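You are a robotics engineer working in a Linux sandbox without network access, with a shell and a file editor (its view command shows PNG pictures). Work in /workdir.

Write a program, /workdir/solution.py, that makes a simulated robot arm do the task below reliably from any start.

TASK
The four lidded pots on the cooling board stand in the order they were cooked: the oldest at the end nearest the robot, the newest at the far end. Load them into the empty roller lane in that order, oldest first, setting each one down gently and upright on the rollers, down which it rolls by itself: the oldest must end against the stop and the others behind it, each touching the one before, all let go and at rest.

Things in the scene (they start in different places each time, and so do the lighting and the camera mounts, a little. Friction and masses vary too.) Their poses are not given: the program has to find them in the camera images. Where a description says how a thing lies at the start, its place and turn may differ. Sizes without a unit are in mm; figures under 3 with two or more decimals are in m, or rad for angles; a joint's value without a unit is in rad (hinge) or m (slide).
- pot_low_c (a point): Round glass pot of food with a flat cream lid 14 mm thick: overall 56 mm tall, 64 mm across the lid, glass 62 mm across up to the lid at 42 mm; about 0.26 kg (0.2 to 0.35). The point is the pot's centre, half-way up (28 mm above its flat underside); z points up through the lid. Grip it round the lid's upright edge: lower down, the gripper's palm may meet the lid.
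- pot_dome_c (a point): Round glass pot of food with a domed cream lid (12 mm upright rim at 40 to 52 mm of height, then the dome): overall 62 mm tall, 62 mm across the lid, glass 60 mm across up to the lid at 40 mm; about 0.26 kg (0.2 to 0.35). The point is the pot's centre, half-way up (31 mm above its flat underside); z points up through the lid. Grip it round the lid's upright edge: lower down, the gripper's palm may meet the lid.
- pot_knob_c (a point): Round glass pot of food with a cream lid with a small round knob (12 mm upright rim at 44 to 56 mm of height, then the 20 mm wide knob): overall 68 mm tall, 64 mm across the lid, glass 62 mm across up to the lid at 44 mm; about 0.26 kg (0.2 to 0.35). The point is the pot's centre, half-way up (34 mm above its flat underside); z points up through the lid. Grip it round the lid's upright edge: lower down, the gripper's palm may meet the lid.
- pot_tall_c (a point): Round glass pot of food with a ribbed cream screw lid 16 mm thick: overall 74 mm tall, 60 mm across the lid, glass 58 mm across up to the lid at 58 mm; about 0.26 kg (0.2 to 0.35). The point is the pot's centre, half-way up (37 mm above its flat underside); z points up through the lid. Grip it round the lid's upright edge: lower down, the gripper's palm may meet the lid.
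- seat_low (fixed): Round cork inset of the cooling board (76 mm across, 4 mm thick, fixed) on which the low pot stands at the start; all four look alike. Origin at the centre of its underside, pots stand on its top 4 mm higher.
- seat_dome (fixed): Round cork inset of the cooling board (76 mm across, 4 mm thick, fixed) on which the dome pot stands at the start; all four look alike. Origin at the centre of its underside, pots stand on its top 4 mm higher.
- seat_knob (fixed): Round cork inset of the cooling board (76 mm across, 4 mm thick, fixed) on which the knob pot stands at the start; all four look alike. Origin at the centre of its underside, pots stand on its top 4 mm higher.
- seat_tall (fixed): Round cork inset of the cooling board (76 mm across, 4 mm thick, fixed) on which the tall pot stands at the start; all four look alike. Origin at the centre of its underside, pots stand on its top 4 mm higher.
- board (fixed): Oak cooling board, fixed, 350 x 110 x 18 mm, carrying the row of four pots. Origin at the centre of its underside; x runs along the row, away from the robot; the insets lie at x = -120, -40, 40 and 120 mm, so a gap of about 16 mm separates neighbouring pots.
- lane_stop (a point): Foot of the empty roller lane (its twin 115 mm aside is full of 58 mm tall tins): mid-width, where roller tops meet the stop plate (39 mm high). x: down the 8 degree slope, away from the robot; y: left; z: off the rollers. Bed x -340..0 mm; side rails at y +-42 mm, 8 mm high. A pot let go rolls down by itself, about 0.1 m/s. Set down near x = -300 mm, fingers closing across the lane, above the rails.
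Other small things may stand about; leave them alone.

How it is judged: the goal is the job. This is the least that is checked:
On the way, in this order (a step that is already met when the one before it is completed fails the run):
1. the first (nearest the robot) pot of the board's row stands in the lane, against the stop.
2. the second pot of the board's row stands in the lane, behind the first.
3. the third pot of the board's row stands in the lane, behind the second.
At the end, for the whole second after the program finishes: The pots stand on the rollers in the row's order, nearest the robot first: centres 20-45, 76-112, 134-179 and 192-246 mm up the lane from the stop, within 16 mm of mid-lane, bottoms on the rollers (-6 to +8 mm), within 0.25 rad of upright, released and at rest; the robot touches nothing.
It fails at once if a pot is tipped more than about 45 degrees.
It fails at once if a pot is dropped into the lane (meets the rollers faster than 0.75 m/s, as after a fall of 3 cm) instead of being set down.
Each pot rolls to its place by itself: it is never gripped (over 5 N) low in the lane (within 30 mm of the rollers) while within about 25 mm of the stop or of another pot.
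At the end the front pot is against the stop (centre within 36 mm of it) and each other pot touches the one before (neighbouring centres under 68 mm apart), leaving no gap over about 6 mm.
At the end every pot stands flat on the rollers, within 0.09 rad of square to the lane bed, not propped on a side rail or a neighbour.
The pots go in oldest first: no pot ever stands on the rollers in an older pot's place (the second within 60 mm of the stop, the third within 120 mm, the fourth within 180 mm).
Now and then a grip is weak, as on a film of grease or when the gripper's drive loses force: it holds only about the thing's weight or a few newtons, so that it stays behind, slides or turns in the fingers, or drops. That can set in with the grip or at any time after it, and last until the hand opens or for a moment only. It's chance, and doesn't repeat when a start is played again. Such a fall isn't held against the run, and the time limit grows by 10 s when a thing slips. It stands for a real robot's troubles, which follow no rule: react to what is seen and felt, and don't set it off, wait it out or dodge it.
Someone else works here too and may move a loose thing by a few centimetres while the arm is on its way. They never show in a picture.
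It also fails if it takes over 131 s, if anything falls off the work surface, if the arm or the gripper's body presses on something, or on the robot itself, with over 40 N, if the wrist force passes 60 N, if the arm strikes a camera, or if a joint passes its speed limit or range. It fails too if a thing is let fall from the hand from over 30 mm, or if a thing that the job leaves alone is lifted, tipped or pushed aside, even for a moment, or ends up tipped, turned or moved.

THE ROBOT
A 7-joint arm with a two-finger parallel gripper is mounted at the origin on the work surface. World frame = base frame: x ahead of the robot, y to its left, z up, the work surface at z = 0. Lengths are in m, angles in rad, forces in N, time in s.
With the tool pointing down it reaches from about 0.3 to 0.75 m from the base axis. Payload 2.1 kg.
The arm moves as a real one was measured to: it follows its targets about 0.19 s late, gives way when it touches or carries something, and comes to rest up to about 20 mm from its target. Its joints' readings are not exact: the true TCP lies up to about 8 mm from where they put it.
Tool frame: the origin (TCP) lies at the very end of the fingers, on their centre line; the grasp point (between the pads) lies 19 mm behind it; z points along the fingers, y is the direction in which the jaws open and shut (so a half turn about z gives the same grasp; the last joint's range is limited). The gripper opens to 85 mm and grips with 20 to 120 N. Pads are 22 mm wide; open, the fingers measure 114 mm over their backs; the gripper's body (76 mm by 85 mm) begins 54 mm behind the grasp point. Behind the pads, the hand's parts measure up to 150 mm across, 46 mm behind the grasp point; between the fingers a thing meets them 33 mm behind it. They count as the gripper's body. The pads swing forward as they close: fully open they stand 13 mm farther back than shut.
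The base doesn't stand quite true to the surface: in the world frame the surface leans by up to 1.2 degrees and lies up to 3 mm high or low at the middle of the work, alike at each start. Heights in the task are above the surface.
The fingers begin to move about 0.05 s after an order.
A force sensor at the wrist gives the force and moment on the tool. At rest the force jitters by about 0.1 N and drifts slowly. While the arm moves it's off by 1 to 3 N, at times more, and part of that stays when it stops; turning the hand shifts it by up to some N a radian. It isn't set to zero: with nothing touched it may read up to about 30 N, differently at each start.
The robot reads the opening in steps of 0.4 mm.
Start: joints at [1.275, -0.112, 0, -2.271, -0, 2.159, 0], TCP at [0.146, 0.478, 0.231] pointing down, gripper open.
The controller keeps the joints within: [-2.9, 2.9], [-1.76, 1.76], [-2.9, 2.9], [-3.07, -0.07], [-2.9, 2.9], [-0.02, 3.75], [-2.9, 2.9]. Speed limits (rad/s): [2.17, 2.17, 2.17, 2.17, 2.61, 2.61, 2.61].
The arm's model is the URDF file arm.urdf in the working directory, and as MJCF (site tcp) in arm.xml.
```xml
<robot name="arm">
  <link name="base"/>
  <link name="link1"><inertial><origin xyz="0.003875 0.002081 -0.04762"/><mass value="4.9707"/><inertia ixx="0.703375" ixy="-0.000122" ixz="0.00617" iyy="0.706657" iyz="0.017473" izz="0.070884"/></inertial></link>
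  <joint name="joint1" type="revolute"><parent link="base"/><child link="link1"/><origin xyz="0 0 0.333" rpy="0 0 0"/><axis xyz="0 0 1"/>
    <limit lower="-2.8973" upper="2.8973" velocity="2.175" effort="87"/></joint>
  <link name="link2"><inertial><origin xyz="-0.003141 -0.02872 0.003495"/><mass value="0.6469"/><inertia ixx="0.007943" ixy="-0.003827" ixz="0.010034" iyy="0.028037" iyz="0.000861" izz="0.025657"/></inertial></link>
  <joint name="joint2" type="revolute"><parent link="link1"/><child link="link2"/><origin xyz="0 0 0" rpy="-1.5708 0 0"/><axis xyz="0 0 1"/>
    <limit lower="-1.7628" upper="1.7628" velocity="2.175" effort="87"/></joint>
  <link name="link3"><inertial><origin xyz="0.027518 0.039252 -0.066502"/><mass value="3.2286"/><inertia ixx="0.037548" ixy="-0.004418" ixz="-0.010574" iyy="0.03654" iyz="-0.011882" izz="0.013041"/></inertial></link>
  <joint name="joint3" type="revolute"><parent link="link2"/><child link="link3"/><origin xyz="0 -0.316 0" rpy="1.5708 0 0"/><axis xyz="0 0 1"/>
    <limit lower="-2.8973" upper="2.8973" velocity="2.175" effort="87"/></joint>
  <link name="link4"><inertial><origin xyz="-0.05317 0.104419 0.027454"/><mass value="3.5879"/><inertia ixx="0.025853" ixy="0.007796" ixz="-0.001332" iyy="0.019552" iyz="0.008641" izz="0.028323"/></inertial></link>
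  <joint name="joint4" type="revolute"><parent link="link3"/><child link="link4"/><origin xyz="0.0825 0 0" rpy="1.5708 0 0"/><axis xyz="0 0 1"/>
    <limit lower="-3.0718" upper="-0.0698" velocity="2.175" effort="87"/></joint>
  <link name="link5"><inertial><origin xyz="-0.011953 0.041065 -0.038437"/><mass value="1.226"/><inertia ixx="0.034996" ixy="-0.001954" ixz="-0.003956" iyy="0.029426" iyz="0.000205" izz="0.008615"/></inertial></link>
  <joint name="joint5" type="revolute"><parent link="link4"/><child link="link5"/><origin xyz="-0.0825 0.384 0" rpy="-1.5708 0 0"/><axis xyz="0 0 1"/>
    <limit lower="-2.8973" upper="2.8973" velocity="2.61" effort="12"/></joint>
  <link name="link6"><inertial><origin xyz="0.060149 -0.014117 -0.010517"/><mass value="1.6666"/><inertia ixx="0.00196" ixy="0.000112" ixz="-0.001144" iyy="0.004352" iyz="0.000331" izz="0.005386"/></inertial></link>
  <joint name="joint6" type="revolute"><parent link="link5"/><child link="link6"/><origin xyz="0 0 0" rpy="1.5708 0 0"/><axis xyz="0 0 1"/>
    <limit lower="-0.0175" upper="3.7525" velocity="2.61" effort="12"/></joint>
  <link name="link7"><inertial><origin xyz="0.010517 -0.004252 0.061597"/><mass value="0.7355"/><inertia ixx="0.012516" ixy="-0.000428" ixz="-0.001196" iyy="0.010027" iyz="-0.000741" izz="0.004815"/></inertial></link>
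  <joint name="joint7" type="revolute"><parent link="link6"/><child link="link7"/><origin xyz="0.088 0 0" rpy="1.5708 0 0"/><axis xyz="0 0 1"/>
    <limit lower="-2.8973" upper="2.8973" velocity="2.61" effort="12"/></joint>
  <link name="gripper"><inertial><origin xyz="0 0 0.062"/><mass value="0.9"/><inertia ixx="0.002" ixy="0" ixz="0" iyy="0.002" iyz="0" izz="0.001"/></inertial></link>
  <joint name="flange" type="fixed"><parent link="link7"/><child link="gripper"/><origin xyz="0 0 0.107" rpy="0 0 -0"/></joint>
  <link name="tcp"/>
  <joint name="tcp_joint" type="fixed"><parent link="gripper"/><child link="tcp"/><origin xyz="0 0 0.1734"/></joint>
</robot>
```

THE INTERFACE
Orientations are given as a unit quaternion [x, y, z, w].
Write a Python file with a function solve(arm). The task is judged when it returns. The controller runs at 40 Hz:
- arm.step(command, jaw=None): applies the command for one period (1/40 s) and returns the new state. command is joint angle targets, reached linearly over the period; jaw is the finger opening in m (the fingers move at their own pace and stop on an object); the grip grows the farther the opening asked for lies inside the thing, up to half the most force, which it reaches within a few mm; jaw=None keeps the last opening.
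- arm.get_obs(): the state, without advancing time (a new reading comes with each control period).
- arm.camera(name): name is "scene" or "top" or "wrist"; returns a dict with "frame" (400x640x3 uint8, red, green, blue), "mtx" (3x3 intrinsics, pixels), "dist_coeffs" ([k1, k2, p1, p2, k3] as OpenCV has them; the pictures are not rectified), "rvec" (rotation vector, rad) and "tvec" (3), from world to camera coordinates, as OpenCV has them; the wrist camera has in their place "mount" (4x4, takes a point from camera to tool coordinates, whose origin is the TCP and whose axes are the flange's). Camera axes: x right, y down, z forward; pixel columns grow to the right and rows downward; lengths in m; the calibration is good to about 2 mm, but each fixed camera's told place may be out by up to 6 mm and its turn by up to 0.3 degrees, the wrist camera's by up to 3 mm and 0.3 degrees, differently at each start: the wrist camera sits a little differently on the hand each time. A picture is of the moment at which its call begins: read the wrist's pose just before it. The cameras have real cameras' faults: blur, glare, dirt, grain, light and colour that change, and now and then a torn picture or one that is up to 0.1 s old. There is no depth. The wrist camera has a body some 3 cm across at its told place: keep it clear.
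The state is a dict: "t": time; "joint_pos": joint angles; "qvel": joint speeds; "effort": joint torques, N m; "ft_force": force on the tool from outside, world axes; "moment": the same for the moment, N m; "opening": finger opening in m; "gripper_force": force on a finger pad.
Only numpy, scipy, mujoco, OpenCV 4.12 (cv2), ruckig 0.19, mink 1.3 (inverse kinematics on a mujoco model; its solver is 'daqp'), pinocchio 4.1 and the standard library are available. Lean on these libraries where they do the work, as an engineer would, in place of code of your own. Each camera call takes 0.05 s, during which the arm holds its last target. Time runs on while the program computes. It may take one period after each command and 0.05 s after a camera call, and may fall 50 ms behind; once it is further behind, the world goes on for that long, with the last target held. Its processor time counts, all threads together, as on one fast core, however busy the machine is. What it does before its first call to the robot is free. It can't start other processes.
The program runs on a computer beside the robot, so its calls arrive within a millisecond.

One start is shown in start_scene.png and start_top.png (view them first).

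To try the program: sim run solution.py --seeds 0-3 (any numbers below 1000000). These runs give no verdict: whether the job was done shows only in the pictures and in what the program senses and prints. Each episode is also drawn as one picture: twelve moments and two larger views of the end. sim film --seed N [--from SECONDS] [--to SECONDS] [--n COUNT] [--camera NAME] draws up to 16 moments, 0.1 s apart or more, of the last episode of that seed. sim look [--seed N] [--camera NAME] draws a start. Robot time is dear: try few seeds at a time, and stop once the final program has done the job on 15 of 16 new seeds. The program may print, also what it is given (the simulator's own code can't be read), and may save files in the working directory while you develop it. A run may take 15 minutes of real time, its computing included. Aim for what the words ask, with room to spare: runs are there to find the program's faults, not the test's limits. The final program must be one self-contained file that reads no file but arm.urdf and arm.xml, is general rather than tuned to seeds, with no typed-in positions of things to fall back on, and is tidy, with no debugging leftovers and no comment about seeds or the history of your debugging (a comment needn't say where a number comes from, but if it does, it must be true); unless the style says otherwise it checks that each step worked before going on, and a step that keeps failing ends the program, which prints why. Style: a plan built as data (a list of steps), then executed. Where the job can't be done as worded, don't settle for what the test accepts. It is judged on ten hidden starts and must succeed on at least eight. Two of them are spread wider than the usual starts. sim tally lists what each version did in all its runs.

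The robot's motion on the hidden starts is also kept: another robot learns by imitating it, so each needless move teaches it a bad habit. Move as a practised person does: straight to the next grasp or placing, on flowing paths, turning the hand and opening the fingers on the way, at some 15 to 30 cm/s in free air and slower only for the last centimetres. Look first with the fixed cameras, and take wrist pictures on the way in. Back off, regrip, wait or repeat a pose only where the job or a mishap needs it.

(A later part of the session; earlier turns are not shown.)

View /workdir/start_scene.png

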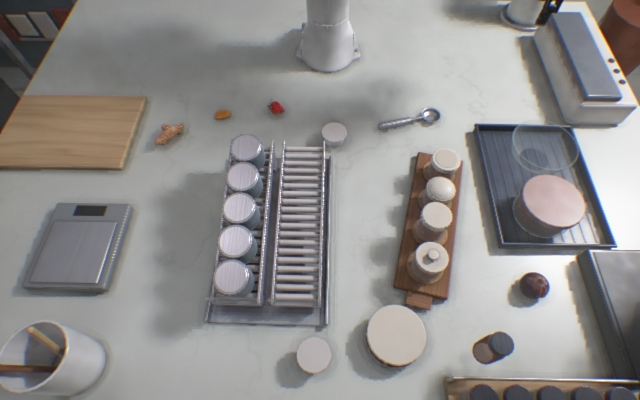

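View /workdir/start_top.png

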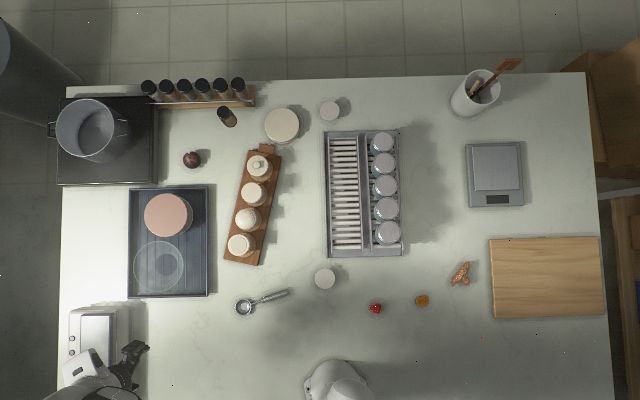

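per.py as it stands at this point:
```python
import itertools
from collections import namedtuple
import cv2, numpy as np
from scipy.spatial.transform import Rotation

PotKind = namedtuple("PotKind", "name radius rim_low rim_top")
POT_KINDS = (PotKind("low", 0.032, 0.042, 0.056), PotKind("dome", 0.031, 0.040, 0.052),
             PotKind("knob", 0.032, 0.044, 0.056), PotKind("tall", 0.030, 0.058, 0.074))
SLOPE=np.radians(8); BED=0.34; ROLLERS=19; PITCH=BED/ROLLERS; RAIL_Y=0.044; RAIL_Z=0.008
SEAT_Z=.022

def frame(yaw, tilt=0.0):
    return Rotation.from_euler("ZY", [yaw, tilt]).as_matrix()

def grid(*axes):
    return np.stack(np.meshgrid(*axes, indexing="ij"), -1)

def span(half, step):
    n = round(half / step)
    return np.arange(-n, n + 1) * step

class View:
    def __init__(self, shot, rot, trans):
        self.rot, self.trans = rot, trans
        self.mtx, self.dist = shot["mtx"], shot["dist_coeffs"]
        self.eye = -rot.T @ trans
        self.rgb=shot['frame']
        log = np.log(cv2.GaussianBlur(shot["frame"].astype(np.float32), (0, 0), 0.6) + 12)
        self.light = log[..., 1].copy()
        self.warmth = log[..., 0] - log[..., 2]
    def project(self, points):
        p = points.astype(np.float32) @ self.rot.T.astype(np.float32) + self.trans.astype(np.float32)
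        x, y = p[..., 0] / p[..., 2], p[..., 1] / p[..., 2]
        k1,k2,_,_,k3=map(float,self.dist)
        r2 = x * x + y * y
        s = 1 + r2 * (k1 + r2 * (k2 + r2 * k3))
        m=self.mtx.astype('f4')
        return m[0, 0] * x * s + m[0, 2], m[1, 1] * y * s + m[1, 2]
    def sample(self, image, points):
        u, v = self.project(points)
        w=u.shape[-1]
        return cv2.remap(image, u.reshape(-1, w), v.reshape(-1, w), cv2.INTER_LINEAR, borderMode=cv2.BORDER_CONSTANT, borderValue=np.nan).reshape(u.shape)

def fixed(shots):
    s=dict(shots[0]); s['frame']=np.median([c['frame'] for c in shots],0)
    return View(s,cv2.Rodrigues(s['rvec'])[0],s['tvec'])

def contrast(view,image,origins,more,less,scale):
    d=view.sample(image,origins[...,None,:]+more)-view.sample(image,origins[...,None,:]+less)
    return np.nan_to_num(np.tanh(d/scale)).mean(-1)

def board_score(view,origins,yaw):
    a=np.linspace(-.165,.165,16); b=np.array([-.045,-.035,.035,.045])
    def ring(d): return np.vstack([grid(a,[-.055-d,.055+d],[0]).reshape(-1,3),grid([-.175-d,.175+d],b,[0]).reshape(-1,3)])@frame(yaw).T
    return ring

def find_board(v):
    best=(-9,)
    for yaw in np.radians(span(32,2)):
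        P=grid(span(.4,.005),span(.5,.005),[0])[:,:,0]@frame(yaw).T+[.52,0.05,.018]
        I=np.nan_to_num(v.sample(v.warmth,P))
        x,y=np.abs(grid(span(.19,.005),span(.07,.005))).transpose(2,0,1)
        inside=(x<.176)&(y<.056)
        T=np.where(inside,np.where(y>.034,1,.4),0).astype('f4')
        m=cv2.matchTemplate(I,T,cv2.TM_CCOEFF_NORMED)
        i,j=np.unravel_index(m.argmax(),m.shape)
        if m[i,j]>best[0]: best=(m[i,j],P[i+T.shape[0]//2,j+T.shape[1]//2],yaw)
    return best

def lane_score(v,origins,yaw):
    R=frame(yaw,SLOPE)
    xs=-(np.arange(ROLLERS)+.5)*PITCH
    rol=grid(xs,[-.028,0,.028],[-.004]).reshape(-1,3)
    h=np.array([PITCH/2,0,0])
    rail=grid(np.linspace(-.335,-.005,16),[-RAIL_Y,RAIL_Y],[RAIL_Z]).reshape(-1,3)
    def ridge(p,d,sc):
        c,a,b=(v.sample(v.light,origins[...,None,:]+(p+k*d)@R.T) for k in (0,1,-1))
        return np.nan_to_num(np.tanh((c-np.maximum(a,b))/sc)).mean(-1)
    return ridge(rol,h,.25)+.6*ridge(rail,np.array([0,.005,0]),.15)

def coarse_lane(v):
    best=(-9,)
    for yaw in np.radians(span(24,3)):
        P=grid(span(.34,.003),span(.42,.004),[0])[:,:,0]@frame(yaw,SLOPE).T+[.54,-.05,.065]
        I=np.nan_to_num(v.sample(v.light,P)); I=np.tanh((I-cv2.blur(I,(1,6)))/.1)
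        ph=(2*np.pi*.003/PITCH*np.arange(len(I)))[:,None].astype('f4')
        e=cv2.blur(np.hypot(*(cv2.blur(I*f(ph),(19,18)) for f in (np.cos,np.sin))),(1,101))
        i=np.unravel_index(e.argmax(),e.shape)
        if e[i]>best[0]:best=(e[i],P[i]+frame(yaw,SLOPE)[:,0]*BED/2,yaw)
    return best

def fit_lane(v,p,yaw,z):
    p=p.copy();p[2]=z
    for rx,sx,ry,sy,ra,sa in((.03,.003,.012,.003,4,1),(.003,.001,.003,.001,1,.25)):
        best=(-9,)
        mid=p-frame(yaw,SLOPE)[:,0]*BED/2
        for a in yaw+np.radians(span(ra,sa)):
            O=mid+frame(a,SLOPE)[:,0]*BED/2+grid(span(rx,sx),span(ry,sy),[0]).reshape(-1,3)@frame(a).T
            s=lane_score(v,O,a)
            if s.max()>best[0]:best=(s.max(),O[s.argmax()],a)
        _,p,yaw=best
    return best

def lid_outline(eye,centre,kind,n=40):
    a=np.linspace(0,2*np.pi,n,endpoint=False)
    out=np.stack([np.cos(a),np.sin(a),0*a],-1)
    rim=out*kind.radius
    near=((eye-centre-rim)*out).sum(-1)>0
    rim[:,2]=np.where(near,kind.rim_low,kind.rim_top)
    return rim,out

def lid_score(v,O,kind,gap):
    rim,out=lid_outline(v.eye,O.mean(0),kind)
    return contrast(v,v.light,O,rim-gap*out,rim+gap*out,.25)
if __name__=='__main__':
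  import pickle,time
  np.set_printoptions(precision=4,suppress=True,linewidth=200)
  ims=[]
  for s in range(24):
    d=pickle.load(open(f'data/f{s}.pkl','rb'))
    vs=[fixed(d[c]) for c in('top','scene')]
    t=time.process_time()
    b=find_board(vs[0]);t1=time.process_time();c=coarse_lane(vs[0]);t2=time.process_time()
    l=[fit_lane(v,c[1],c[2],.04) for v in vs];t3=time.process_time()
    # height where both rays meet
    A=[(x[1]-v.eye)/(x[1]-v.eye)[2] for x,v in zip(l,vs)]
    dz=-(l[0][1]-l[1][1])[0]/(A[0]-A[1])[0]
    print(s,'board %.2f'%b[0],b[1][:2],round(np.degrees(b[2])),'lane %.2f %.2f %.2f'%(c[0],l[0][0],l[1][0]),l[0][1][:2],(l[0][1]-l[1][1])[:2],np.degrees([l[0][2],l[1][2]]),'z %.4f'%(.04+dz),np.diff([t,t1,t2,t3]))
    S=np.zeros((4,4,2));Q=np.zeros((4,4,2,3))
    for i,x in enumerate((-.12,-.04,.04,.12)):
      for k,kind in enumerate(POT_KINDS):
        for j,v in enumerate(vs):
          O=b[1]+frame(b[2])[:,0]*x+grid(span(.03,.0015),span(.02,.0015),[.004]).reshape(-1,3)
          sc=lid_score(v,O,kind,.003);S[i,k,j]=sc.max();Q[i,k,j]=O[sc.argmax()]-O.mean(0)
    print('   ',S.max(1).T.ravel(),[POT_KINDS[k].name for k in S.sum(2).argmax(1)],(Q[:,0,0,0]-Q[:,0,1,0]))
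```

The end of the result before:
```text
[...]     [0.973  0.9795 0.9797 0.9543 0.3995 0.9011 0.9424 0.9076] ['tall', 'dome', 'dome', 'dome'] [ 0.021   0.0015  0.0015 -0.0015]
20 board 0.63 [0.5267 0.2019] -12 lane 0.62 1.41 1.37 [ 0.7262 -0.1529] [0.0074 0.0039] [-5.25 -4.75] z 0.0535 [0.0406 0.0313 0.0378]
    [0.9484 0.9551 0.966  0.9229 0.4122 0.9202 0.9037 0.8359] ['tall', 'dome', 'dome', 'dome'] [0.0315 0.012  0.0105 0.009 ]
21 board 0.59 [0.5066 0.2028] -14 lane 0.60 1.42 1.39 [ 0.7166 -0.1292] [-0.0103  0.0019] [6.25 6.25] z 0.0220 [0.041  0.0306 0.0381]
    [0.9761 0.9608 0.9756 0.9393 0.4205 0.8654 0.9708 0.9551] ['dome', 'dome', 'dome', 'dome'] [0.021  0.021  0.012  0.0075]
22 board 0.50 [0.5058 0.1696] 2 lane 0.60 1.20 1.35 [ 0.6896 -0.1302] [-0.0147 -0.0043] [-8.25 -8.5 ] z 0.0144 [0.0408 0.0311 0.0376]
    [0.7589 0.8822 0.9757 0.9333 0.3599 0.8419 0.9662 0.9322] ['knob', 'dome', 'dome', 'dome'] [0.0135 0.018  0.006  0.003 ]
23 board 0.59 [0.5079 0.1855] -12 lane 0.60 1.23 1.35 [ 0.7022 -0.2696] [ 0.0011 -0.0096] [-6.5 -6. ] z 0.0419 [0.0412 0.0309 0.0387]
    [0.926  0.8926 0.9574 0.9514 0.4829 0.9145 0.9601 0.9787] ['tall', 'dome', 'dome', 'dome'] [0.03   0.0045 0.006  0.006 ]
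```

```bash
cd /workdir; python - <<'E'
src=open('per.py').read().split("if __name__")[0]
open('survey.py','w').write(src+'''
import mink,mujoco,pickle,time
from ruckig import Ruckig,InputParameter,OutputParameter,Result
def solve(arm):
    m=mujoco.MjModel.from_xml_path('arm.xml');cfg=mink.Configuration(m)
    task=mink.FrameTask('tcp','site',1.,1.,lm_damping=1e-3);post=mink.PostureTask(m,1e-2)
    o=arm.get_obs();q0=np.array(o['joint_pos']);cfg.update(q0);post.set_target(q0*[0,1,0,1,0,1,0])
    post.set_cost(np.array([0,0,.05,0,0,0,0]))
    D=dict(top=[arm.camera('top')],scene=[arm.camera('scene')],log=[],pics=[])
    v=fixed(D['top']);_,b,by=find_board(v);c=coarse_lane(v);_,l,ly=fit_lane(v,c[1],c[2],.04)
    T=cfg.get_transform_frame_to_world('tcp','site').as_matrix()
    otg=Ruckig(5,.025);i=InputParameter(5);out=OutputParameter(5)
    i.current_position=[*T[:3,3],np.arctan2(T[1,0],T[0,0]),0]
    i.max_velocity=[.25,.25,.25,1.2,.5];i.max_acceleration=[.8,.8,.8,3,2];i.max_jerk=[5,5,5,20,20]
    def pic():
        o=arm.get_obs();D['pics'].append((o,arm.camera('wrist')))
    def go(p,yaw,tilt=0,every=0,hold=30,jaw=None):
        i.target_position=[*p,yaw,tilt];n=0;k=0
        while k<hold:
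            r=otg.update(i,out);out.pass_to_input(i);x=out.new_position
            if r!=Result.Working:k+=1
            task.set_target(mink.SE3.from_rotation_and_translation(mink.SO3.from_matrix(frame(x[3],x[4])@np.diag([1,-1,-1])),np.array(x[:3])))
            for _ in range(2): cfg.integrate_inplace(mink.solve_ik(cfg,[task,post],.025,'daqp',1e-6),.025)
            o=arm.step(cfg.q,jaw);D['log'].append((o,cfg.q,x));n+=1
            if every and n%every==0:pic()
        pic()
    p=b-frame(by)[:,0]*.12
    go([p[0],p[1],.16],by,every=12)
    go([p[0],p[1],.115],by)
    s=l-frame(ly,SLOPE)[:,0]*.295
    go([s[0],s[1],.21],ly,SLOPE)
    go([s[0],s[1],.15],ly,SLOPE)
    go([s[0],s[1],.15],ly,SLOPE,jaw=.062,hold=20)
    p=b+frame(by)[:,0]*.12
    go([s[0],s[1],.2],ly,SLOPE,hold=1,jaw=.085)
    go([p[0],p[1],.15],by,every=12)
    D.update(b=b,by=by,l=l,ly=ly)
    pickle.dump(D,open(f'data/w{time.time_ns()}.pkl','wb'))
''')
E
sim run survey.py --seeds 0-2;  i=0; for f in $(ls data/w1*.pkl); do mv $f data/v$i.pkl; i=$((i+1)); done
cat > an.py <<'E'
import pickle,numpy as np,cv2,mujoco
np.set_printoptions(precision=4,suppress=True,linewidth=200)
m=mujoco.MjModel.from_xml_path('arm.xml');d=mujoco.MjData(m)
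def fk(q):
    d.qpos[:]=q;mujoco.mj_kinematics(m,d);T=np.eye(4);T[:3,3]=d.site_xpos[0];T[:3,:3]=d.site_xmat[0].reshape(3,3);return T
def sheet(ims,n,f,sc=1):
    ims=[cv2.resize(i,None,fx=sc,fy=sc,interpolation=cv2.INTER_AREA) for i in ims]
    while len(ims)%n: ims.append(ims[0]*0)
    cv2.imwrite(f,np.vstack([np.hstack(ims[i:i+n]) for i in range(0,len(ims),n)]))
if __name__=='__main__':
    D=pickle.load(open('data/v0.pkl','rb'))
    sheet([c['frame'][...,::-1] for o,c in D['pics']],3,'m.png')
    for o,q,x in D['log'][::5]: print('%.3f'%o['t'],np.array(x[:3]),(fk(o['joint_pos'])[:3,3]-x[:3])*1e3,(o['joint_pos']-q)*1e3,o['ft_force'].round(1),round(o['opening'],4))
E
python an.py
```

View /workdir/m.png

```text
seed 0: ran (14.95 s, 0.05 s of it while the program computed)
  peaks (forces smoothed over 0.04 s; joint_speed as a share of its limit): {'wrist_N': 1.61, 'joint_speed': 0.27}
seed 1: ran (14.54 s, 0.07 s of it while the program computed)
  peaks (forces smoothed over 0.04 s; joint_speed as a share of its limit): {'wrist_N': 1.54, 'joint_speed': 0.31}
seed 2: ran (15.0 s, 0.05 s of it while the program computed)
  peaks (forces smoothed over 0.04 s; joint_speed as a share of its limit): {'wrist_N': 1.55, 'joint_speed': 0.31}
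seed 0 drawn, picture: /workdir/pics/film_27_0.png
seed 1 drawn, picture: /workdir/pics/film_27_1.png
seed 2 drawn, picture: /workdir/pics/film_27_2.png
3 run
0.175 [0.1456 0.4778 0.228 ] [-0.0076  0.0036  0.0079] [ 0.0145  4.6566  0.0019  6.8529  0.0011 -8.7031 -0.0207] [ -0.6  -5.8 -22.1] 0.0855
0.300 [0.1484 0.475  0.2255] [-2.8364  2.7221  2.2218] [  7.0443   7.5325   0.0034  16.3243  -0.003  -15.8312  -4.1944] [ -0.7  -5.7 -22.1] 0.0855
0.425 [0.1613 0.4618 0.2202] [-15.3436  14.3875   5.5578] [ 39.1172  27.1219  -0.5171  48.5412   0.0108 -32.6078 -22.6247] [ -1.6  -5.3 -22.3] 0.0855
0.600 [0.1805 0.4396 0.2149] [-22.4188  26.4343   2.547 ] [ 63.8803  60.9854  -1.3404  79.7772   0.001  -39.6297 -59.8255] [ -1.7  -5.1 -22.1] 0.0855
0.725 [0.2002 0.416  0.2096] [-25.9681  37.2488   0.5485] [  83.7579   88.4732   -2.2902  104.651     0.0125  -42.8333 -112.4172] [ -1.4  -5.3 -21.6] 0.0855
0.900 [0.2199 0.3923 0.2043] [-16.1819  31.1886  -2.9426] [  66.1389   86.7051   -3.7955   91.7805    0.0044  -36.6679 -112.3997] [  1.   -7.9 -22. ] 0.0855
1.025 [0.2396 0.3686 0.199 ] [-18.9716  34.2502  -0.8823] [  81.4131   82.7205   -6.4809   91.5442    0.0091  -40.3035 -141.7491] [ -0.6  -6.4 -21.2] 0.0855
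1.150 [0.2593 0.345  0.1937] [-23.0616  37.4084   1.1075] [  97.134    73.6526   -6.4869   86.0218    0.0176  -42.168  -142.7985] [ -1.9  -6.9 -20.4] 0.0855
1.325 [0.279  0.3213 0.1884] [-18.6876  30.0334   0.4491] [  83.6698   55.6232   -6.9518   64.482     0.0068  -37.637  -129.2314] [ -1.7  -8.1 -23.1] 0.0855
1.450 [0.2987 0.2976 0.1831] [-23.3573  34.4428   1.7485] [ 101.1507   46.353    -6.9626   58.3902    0.0082  -39.6059 -136.0916] [ -2.   -5.9 -23.6] 0.0855
1.625 [0.3184 0.274  0.1778] [-17.9155  26.8451   0.258 ] [  81.6223   34.0546   -7.0082   41.4753    0.0067  -33.9432 -113.562 ] [ -0.7  -8.3 -23.3] 0.0855
1.750 [0.3381 0.2503 0.1725] [-22.5968  31.2475   1.5746] [  97.6234   21.9706   -7.1448   33.362     0.0068  -37.369  -119.2342] [ -2.7  -7.5 -22.5] 0.0855
1.925 [0.3571 0.2287 0.1672] [-18.504   22.4769   2.5715] [ 74.9197   1.7874  -7.147   14.8453   0.0086 -33.6431 -61.9948] [ -4.8  -7.3 -21.6] 0.0855
2.050 [0.3688 0.2167 0.162 ] [-15.4372  14.0166   5.4234] [ 53.6091 -15.8754  -7.2881   4.6781   0.0083 -38.1415 -50.9847] [ -2.5  -8.1 -21.9] 0.0855
2.175 [0.371  0.2146 0.16  ] [-6.8095  2.8626  4.1135] [ 20.3391 -11.6877  -7.2791   4.1886   0.0031 -30.2474 -39.0718] [ -2.5  -6.8 -22. ] 0.0855
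2.350 [0.371  0.2146 0.16  ] [-1.7917 -3.6151 -1.7517] [  1.2731   4.8496  -7.2913   4.1839   0.0005 -16.3748 -29.8121] [ -2.9  -6.9 -22.2] 0.0855
2.475 [0.371  0.2146 0.16  ] [-1.8714 -3.6346 -3.4654] [  1.2784   9.3742  -7.2243   4.1817   0.0059 -13.8326 -25.2442] [ -3.3  -6.9 -22.4] 0.0855
2.650 [0.371  0.2146 0.16  ] [-1.8403 -3.6162 -3.5347] [  1.2756   9.5993  -7.2188   4.1977   0.0061 -13.592  -23.7478] [ -3.3  -6.7 -22.2] 0.0855
2.775 [0.371  0.2146 0.16  ] [-1.8381 -3.6138 -3.5365] [  1.2805   9.6011  -7.221    4.1897   0.0042 -13.5657 -23.5335] [ -3.2  -6.7 -22.2] 0.0855
2.900 [0.371  0.2146 0.16  ] [-1.8416 -3.612  -3.5374] [  1.2794   9.5998  -7.2132   4.1869   0.0097 -13.569  -23.4817] [ -3.3  -6.8 -22.2] 0.0855
3.075 [0.371  0.2146 0.16  ] [-1.8387 -3.6158 -3.5396] [  1.279    9.6079  -7.2259   4.1893   0.0119 -13.5659 -23.4686] [ -3.2  -6.8 -22.1] 0.0855
3.250 [0.371  0.2146 0.1584] [-1.8366 -3.6165 -1.909 ] [  1.2776   6.3344  -7.2289   5.771    0.0124 -18.4107 -23.4577] [ -3.2  -6.9 -22.1] 0.0855
3.375 [0.371  0.2146 0.148 ] [-1.5528 -3.4528  8.4236] [  1.2739 -14.7325  -7.2164  15.326    0.0047 -48.0014 -23.4288] [ -3.4  -6.9 -21.6] 0.0855
3.500 [0.371  0.2146 0.1315] [-0.1476 -2.6651 21.8323] [  1.2725 -43.7877  -7.2225  25.2037   0.0028 -81.1962 -23.3987] [ -3.2  -6.7 -20.8] 0.0855
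3.625 [0.371  0.2146 0.1185] [ 0.3966 -2.3747 23.4545] [  1.2861 -51.8601  -7.2139  20.8223   0.0074 -79.5929 -23.3909] [ -3.5  -7.7 -21.5] 0.0855
3.750 [0.371  0.2146 0.115 ] [-0.4633 -2.9231 10.8639] [  1.2837 -25.6997  -7.22     9.7324   0.014  -44.6567 -23.3922] [ -3.7  -6.6 -22. ] 0.0855
3.875 [0.371  0.2146 0.115 ] [-1.2391 -3.4202 -0.8939] [  1.2819   4.1073  -7.2191   6.6815   0.0107 -19.5612 -23.3991] [ -3.4  -6.4 -22.2] 0.0855
4.000 [0.371  0.2146 0.115 ] [-1.6149 -3.6542 -5.3739] [  1.2829  16.1654  -7.2151   6.6802   0.0172 -11.6731 -23.3947] [ -3.   -6.4 -22.5] 0.0855
4.125 [0.371  0.2146 0.115 ] [-1.562  -3.6293 -5.5529] [  1.2799  16.7073  -7.2194   6.6769   0.0102 -11.0308 -23.3959] [ -3.2  -6.9 -21.8] 0.0855
4.250 [0.371  0.2146 0.115 ] [-1.5162 -3.5986 -5.5381] [  1.2801  16.7091  -7.2069   6.6746  -0.002  -10.8301 -23.3981] [ -3.2  -6.8 -22. ] 0.0855
4.375 [0.371  0.2146 0.115 ] [-1.5045 -3.5973 -5.5353] [  1.2831  16.7145  -7.2243   6.682    0.01   -10.8019 -23.3901] [ -3.2  -6.8 -21.9] 0.0855
4.500 [0.371  0.2146 0.115 ] [-1.4996 -3.5938 -5.5309] [  1.2816  16.7116  -7.2191   6.6895   0.0002 -10.7976 -23.3835] [ -3.1  -6.7 -21.9] 0.0855
4.675 [0.3717 0.2137 0.1158] [-2.2708 -2.7683 -6.3695] [  4.5578  16.887   -7.2225   3.4198  -3.1389  -5.2667 -14.3335] [ -3.1  -6.9 -21.9] 0.0855
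4.800 [0.3744 0.2053 0.121 ] [ -4.9384   5.6582 -11.5174] [ 26.8303  30.5197  -7.2197  -0.1107 -11.437   18.3471  28.6777] [ -3.2  -6.7 -21.9] 0.0855
4.925 [0.3771 0.1846 0.1268] [ -6.1184  24.3726 -16.874 ] [ 69.2579  59.1998  -7.2199  12.0731 -17.8687  43.1137  92.9243] [ -4.4  -6.1 -22.6] 0.0855
5.050 [0.3798 0.1549 0.1326] [ -2.2389  42.5806 -19.928 ] [107.6538  88.2775  -7.2179  30.6191 -21.7598  64.247  139.0557] [ -4.4  -5.1 -22.9] 0.0855
5.175 [0.3825 0.1236 0.1384] [  3.4663  48.1354 -20.2939] [119.9765 101.5896  -7.2191  42.2248 -23.1611  66.9006 152.7962] [ -3.2  -6.6 -23.1] 0.0855
5.300 [0.3852 0.0924 0.1443] [  7.5581  45.7412 -19.2104] [116.5704  98.1063  -7.2181  40.1824 -21.4071  65.7264 149.624 ] [ -3.1  -6.4 -23.3] 0.0855
5.425 [0.3879 0.0611 0.1501] [  8.268   42.6155 -17.9448] [112.8424  84.177   -7.2294  28.1102 -18.2514  64.925  144.9953] [ -3.4  -6.  -21.9] 0.0855
5.550 [0.3906 0.0299 0.1559] [  7.0407  41.5411 -16.871 ] [112.7537  66.0798  -7.2251  12.1175 -13.2296  64.3794 142.1046] [ -4.1  -6.5 -21.8] 0.0855
5.675 [ 0.3933 -0.0014  0.1617] [  4.953   41.7348 -16.6432] [113.3585  46.5563  -7.2191  -7.2283  -6.4714  66.6544 138.7406] [ -2.2  -7.2 -22.5] 0.0855
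5.800 [ 0.396  -0.0326  0.1676] [  1.3363  42.2956 -17.9166] [112.0895  25.127   -7.2275 -32.4965   1.7729  72.703  133.2481] [ -2.6  -6.8 -22.6] 0.0855
5.925 [ 0.3987 -0.0639  0.1734] [ -1.4298  43.4827 -18.5231] [109.1737   5.1138  -7.2291 -53.8238  11.2378  75.2912 126.0583] [ -3.7  -8.3 -21.8] 0.0855
6.050 [ 0.4014 -0.0951  0.1792] [ -2.9958  44.9647 -17.1109] [105.2007 -16.5958  -7.2177 -71.3578  20.1298  74.1939 118.4297] [ -4.2  -6.4 -20.8] 0.0855
6.175 [ 0.4041 -0.1264  0.185 ] [ -4.5027  45.7969 -14.288 ] [100.3139 -41.0099  -7.2225 -88.5242  23.3339  71.7936 112.9126] [ -2.9  -6.1 -21.6] 0.0855
6.300 [ 0.4068 -0.1576  0.1908] [ -5.6564  46.5281 -12.2662] [  95.1282  -60.5089   -7.2252 -103.9657   24.4837   71.2735  108.1197] [ -2.   -7.  -22.1] 0.0855
6.425 [ 0.4095 -0.1883  0.1967] [ -6.3445  46.6527 -11.5595] [  88.6572  -72.7929   -7.2153 -116.4754   24.8624   72.7585  102.4113] [ -2.7  -7.2 -22.5] 0.0855
6.550 [ 0.4122 -0.212   0.2025] [ -6.6702  40.0532 -11.6679] [  70.0528  -71.9865   -7.2179 -117.4378   23.5453   74.6887   85.7521] [ -1.7  -7.2 -22.4] 0.0855
6.675 [ 0.4149 -0.2235  0.2081] [ -6.7204  24.4878 -12.1995] [  37.285   -54.4424   -7.2247 -100.1364   21.015    74.4955   56.6326] [ -3.4  -8.2 -23. ] 0.0855
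6.800 [ 0.4163 -0.2255  0.21  ] [-4.8689  8.5376 -9.7879] [  9.6168 -29.4477  -7.2087 -64.5441  16.9409  59.7034  25.3218] [ -1.6  -7.5 -22. ] 0.0855
6.925 [ 0.4163 -0.2255  0.21  ] [-0.66    2.2227 -7.3285] [  3.7409  -8.6654  -7.1879 -32.7778  13.0297  42.156   12.6587] [ -2.   -7.1 -21.1] 0.0855
7.050 [ 0.4163 -0.2255  0.21  ] [ 1.4848  1.2665 -7.2616] [  3.7322   0.1     -6.1911 -21.9844  11.6652  37.2609  11.6392] [ -2.6  -6.9 -21.9] 0.0855
7.175 [ 0.4163 -0.2255  0.21  ] [ 1.538   1.2982 -7.6236] [  3.7305   1.7097  -5.7881 -20.9145  11.0542  36.395   11.5196] [ -2.7  -6.8 -22.1] 0.0855
7.300 [ 0.4163 -0.2255  0.21  ] [ 1.4345  1.3298 -7.6481] [  3.7329   1.7168  -5.7435 -20.9204  10.8769  36.0304  11.377 ] [ -2.9  -6.9 -22. ] 0.0855
7.425 [ 0.4163 -0.2255  0.21  ] [ 1.4173  1.3298 -7.6472] [  3.7445   1.7098  -5.7554 -20.9192  10.8417  35.9713  11.3152] [ -3.   -6.9 -22. ] 0.0855
7.550 [ 0.4163 -0.2255  0.21  ] [ 1.4157  1.3243 -7.6422] [  3.7322   1.7047  -5.7465 -20.912   10.8225  35.9608  11.2936] [ -2.9  -6.9 -21.9] 0.0855
7.725 [ 0.4163 -0.2255  0.2084] [ 1.4098  1.3294 -6.0257] [  3.8033  -0.3135  -5.7472 -18.7797  10.995   31.7868  10.9831] [ -2.9  -6.9 -22. ] 0.0855
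7.850 [ 0.4163 -0.2255  0.1977] [1.3771 1.3324 4.5501] [  4.2268 -13.9178  -5.7437  -5.1937  12.1646   4.3739   8.9587] [ -3.1  -7.  -21.7] 0.0855
7.975 [ 0.4163 -0.2255  0.1784] [ 0.6182  1.6048 20.9392] [  5.0212 -35.0788  -5.7545  16.9827  14.213  -44.9189   5.158 ] [ -3.1  -7.1 -20.8] 0.0855
8.100 [ 0.4163 -0.2255  0.1599] [-0.2209  2.0171 28.9833] [  5.8296 -44.6634  -5.7444  30.3346  15.9226 -77.8955   1.2464] [ -1.9  -7.1 -19.6] 0.0855
8.225 [ 0.4163 -0.2255  0.151 ] [ 0.0472  2.1133 19.2812] [  6.2479 -28.7404  -5.7543  22.5596  15.1995 -57.9744  -0.7317] [ -3.   -7.3 -21.8] 0.0855
8.350 [ 0.4163 -0.2255  0.15  ] [-0.6359  2.6268  2.7799] [  6.287    1.1045  -5.7496  12.2971  13.3085 -26.0613  -0.9553] [ -2.8  -6.5 -23.1] 0.0855
8.475 [ 0.4163 -0.2255  0.15  ] [-0.8435  2.808  -5.4879] [  6.28    19.0004  -5.7535  11.2014  12.6577 -13.7272  -0.95  ] [ -1.8  -7.5 -22.7] 0.0855
8.600 [ 0.4163 -0.2255  0.15  ] [-0.7754  2.8062 -6.4646] [  6.2902  21.2306  -5.7517  11.1937  12.6429 -12.048   -0.9562] [ -2.5  -7.1 -22.2] 0.0855
8.725 [ 0.4163 -0.2255  0.15  ] [-0.6768  2.7714 -6.4477] [  6.3002  21.2316  -5.7492  11.197   12.6502 -11.6953  -0.9612] [ -2.5  -7.  -22.1] 0.0855
8.850 [ 0.4163 -0.2255  0.15  ] [-0.674   2.7598 -6.4532] [  6.2788  21.2413  -5.7483  11.1889  12.6487 -11.6477  -0.9574] [ -2.6  -7.  -22.1] 0.0855
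8.975 [ 0.4163 -0.2255  0.15  ] [-0.6665  2.7716 -6.4533] [  6.2994  21.2448  -5.7414  11.1932  12.6538 -11.6489  -0.9562] [ -2.6  -7.1 -22. ] 0.0855
9.150 [ 0.4163 -0.2255  0.15  ] [-0.6667  2.7629 -6.4477] [  6.2863  21.2376  -5.743   11.1991  12.6486 -11.6504  -0.9621] [ -2.5  -7.1 -22.2] 0.0855
9.275 [ 0.4163 -0.2255  0.15  ] [-0.6551  2.7592 -6.4498] [  6.288   21.2433  -5.7457  11.1945  12.6575 -11.5971  -0.9538] [ -2.5  -7.1 -22.1] 0.073
9.400 [ 0.4163 -0.2255  0.15  ] [-0.6553  2.7605 -6.4514] [  6.2896  21.243   -5.7439  11.1889  12.6536 -11.5902  -0.9553] [ -2.6  -7.  -22. ] 0.062
9.525 [ 0.4163 -0.2255  0.15  ] [-0.6542  2.7604 -6.4527] [  6.2868  21.2401  -5.7371  11.1794  12.6435 -11.5729  -0.9592] [ -2.7  -7.1 -22.2] 0.062
9.700 [ 0.4163 -0.2255  0.15  ] [-0.6465  2.7605 -6.4601] [  6.2968  21.2598  -5.742   11.1802  12.6453 -11.5384  -0.9515] [ -2.6  -7.1 -22.1] 0.062
9.825 [ 0.4163 -0.2255  0.1528] [-0.6436  2.7545 -9.2555] [ 6.1626 25.9852 -5.7504  8.76   12.1813 -4.3926 -0.3203] [ -2.6  -7.1 -22.1] 0.0745
9.950 [ 0.4163 -0.2255  0.1654] [ -0.5836   2.7196 -21.6751] [ 5.5848 46.1815 -5.7547 -2.9019 10.171  27.7491  2.4407] [ -2.7  -7.1 -22.5] 0.0851
10.075 [ 0.4163 -0.2255  0.1832] [  1.4055   1.7303 -35.7244] [  4.8149  66.9642  -5.7443 -19.3996   7.6144  73.2507   6.1346] [ -2.7  -7.3 -22.6] 0.0851
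10.200 [ 0.4163 -0.2255  0.1966] [  3.6989   0.1941 -37.1037] [  4.2657  67.7459  -5.7418 -23.1867   5.9262  85.6735   8.7638] [ -3.2  -7.8 -22.8] 0.0851
10.325 [ 0.4163 -0.2255  0.2   ] [  4.7011  -0.9831 -23.4265] [  4.1289  46.2311  -5.7537 -10.6919   5.5075  56.6634   9.4071] [ -1.9  -7.8 -22.3] 0.0851
10.500 [ 0.4167 -0.2251  0.1996] [ 4.4386 -1.7941 -8.3772] [ 3.5991 18.6453 -5.749  -2.5598  4.5747 29.7349  7.891 ] [ -3.   -6.8 -21.2] 0.0851
10.625 [ 0.4228 -0.2189  0.1966] [-1.7023 -8.0218 -3.8213] [-10.1159   8.7463  -5.6938  -1.0272  -3.3582  13.4695 -16.237 ] [ -3.   -6.8 -22.7] 0.0851
10.800 [ 0.4357 -0.2006  0.1933] [-12.5277 -22.1596  -0.8585] [-42.4849  -1.3116  -4.6581  -3.98   -14.7143   0.0859 -61.3771] [ -3.6  -8.5 -21.6] 0.0851
10.925 [ 0.4493 -0.1721  0.19  ] [-20.4875 -38.6397   1.0607] [ -76.6319   -3.2872   -4.0169    0.2353  -24.7376  -14.5275 -101.6686] [ -3.1  -8.2 -21.1] 0.0851
11.050 [ 0.4629 -0.1408  0.1867] [-24.1866 -47.6783   2.1661] [ -95.4606   -6.5554   -3.7902    1.0354  -26.6284  -27.8156 -121.9737] [ -3.4  -7.3 -20.5] 0.0851
11.225 [ 0.4765 -0.1096  0.1834] [-18.8908 -36.2252   1.4132] [-71.8102 -10.3982  -0.7045  -5.1807 -24.183  -27.587  -97.1313] [ -2.1  -6.3 -21.5] 0.0851
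11.350 [ 0.4901 -0.0783  0.1801] [-22.2673 -41.4811   1.7141] [ -83.1946  -22.3737    0.9082  -18.5306  -25.1811  -28.5762 -110.3508] [ -4.   -7.6 -22.9] 0.0851
11.525 [ 0.5038 -0.0471  0.1768] [-20.9398 -33.6679   0.3861] [-65.9341 -31.6191   0.9306 -34.6953 -20.3166 -17.6766 -89.195 ] [ -2.4  -6.3 -23.2] 0.0851
11.650 [ 0.5174 -0.0158  0.1735] [-25.2004 -39.9422   1.0173] [ -75.9296  -46.4139    1.2565  -51.5829  -21.4394  -18.7324 -104.2734] [ -3.   -7.3 -22.7] 0.0851
11.775 [0.531  0.0154 0.1701] [-27.723  -46.0769   2.2114] [ -84.6329  -61.072     1.2616  -68.1335  -19.4471  -16.6623 -113.897 ] [ -2.9  -7.4 -21.6] 0.0851
11.950 [0.5446 0.0467 0.1668] [-25.0673 -38.5798   1.948 ] [-65.911  -61.7643   1.3727 -72.1679 -17.1098 -11.3122 -95.091 ] [ -2.6  -6.4 -20.2] 0.0851
12.075 [0.5582 0.0779 0.1635] [-28.0511 -45.6306   2.5302] [ -74.6696  -76.225     1.3827  -91.7036  -15.2816   -7.9686 -106.756 ] [ -2.8  -6.6 -22.1] 0.0851
12.250 [0.5719 0.1092 0.1602] [-24.6231 -37.9403   2.433 ] [-56.8486 -72.707    1.3914 -90.869  -13.0832  -1.6798 -85.2626] [ -1.4  -6.3 -22.4] 0.0851
12.375 [0.5855 0.1382 0.1569] [-28.1239 -42.3591   2.6788] [ -60.0216  -86.761     1.4254 -112.2243  -10.5582    2.4433  -94.885 ] [ -3.4  -6.9 -22.5] 0.0851
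12.550 [0.5986 0.1573 0.1536] [-24.1777 -25.8332   2.6481] [-31.6792 -73.2394   1.4313 -96.8099  -6.5332   5.5061 -62.569 ] [ -2.6  -7.5 -22.3] 0.0851
12.675 [0.6052 0.1642 0.1505] [-19.8697 -13.0108   2.101 ] [-13.1866 -52.9641   1.4256 -69.3809  -1.7163  -2.1041 -51.188 ] [ -3.3  -5.9 -21.5] 0.0851
12.800 [0.6057 0.1647 0.15  ] [-12.2062  -4.2068  -1.7233] [ -2.6966 -22.2609   1.4235 -34.6342  -0.6688  -4.4142 -30.0991] [ -2.7  -5.4 -21.8] 0.0851
12.975 [0.6057 0.1647 0.15  ] [-7.1423 -2.2277 -5.7814] [ -1.5585  -1.7732   1.2401 -15.0498  -0.6674  -3.4398 -21.4822] [ -3.   -6.8 -22.4] 0.0851
13.100 [0.6057 0.1647 0.15  ] [-6.3198 -2.0071 -5.7792] [ -1.5563   0.0574   1.2344 -12.4313  -0.6685  -3.4409 -20.456 ] [ -3.1  -6.7 -22. ] 0.0851
13.275 [0.6057 0.1647 0.15  ] [-5.6666 -1.8213 -5.132 ] [ -1.5535   0.0593   1.2435 -10.9406  -0.6632  -3.4466 -20.1365] [ -3.2  -6.6 -21.9] 0.0851
13.400 [0.6057 0.1647 0.15  ] [-5.6031 -1.8015 -5.0727] [ -1.5537   0.067    1.2475 -10.7943  -0.6633  -3.4424 -20.0875] [ -3.3  -6.9 -21.9] 0.0851
13.525 [0.6057 0.1647 0.15  ] [-5.5984 -1.7996 -5.0664] [ -1.5515   0.0629   1.2462 -10.786   -0.6626  -3.4408 -20.0684] [ -3.3  -6.8 -22. ] 0.0851
```

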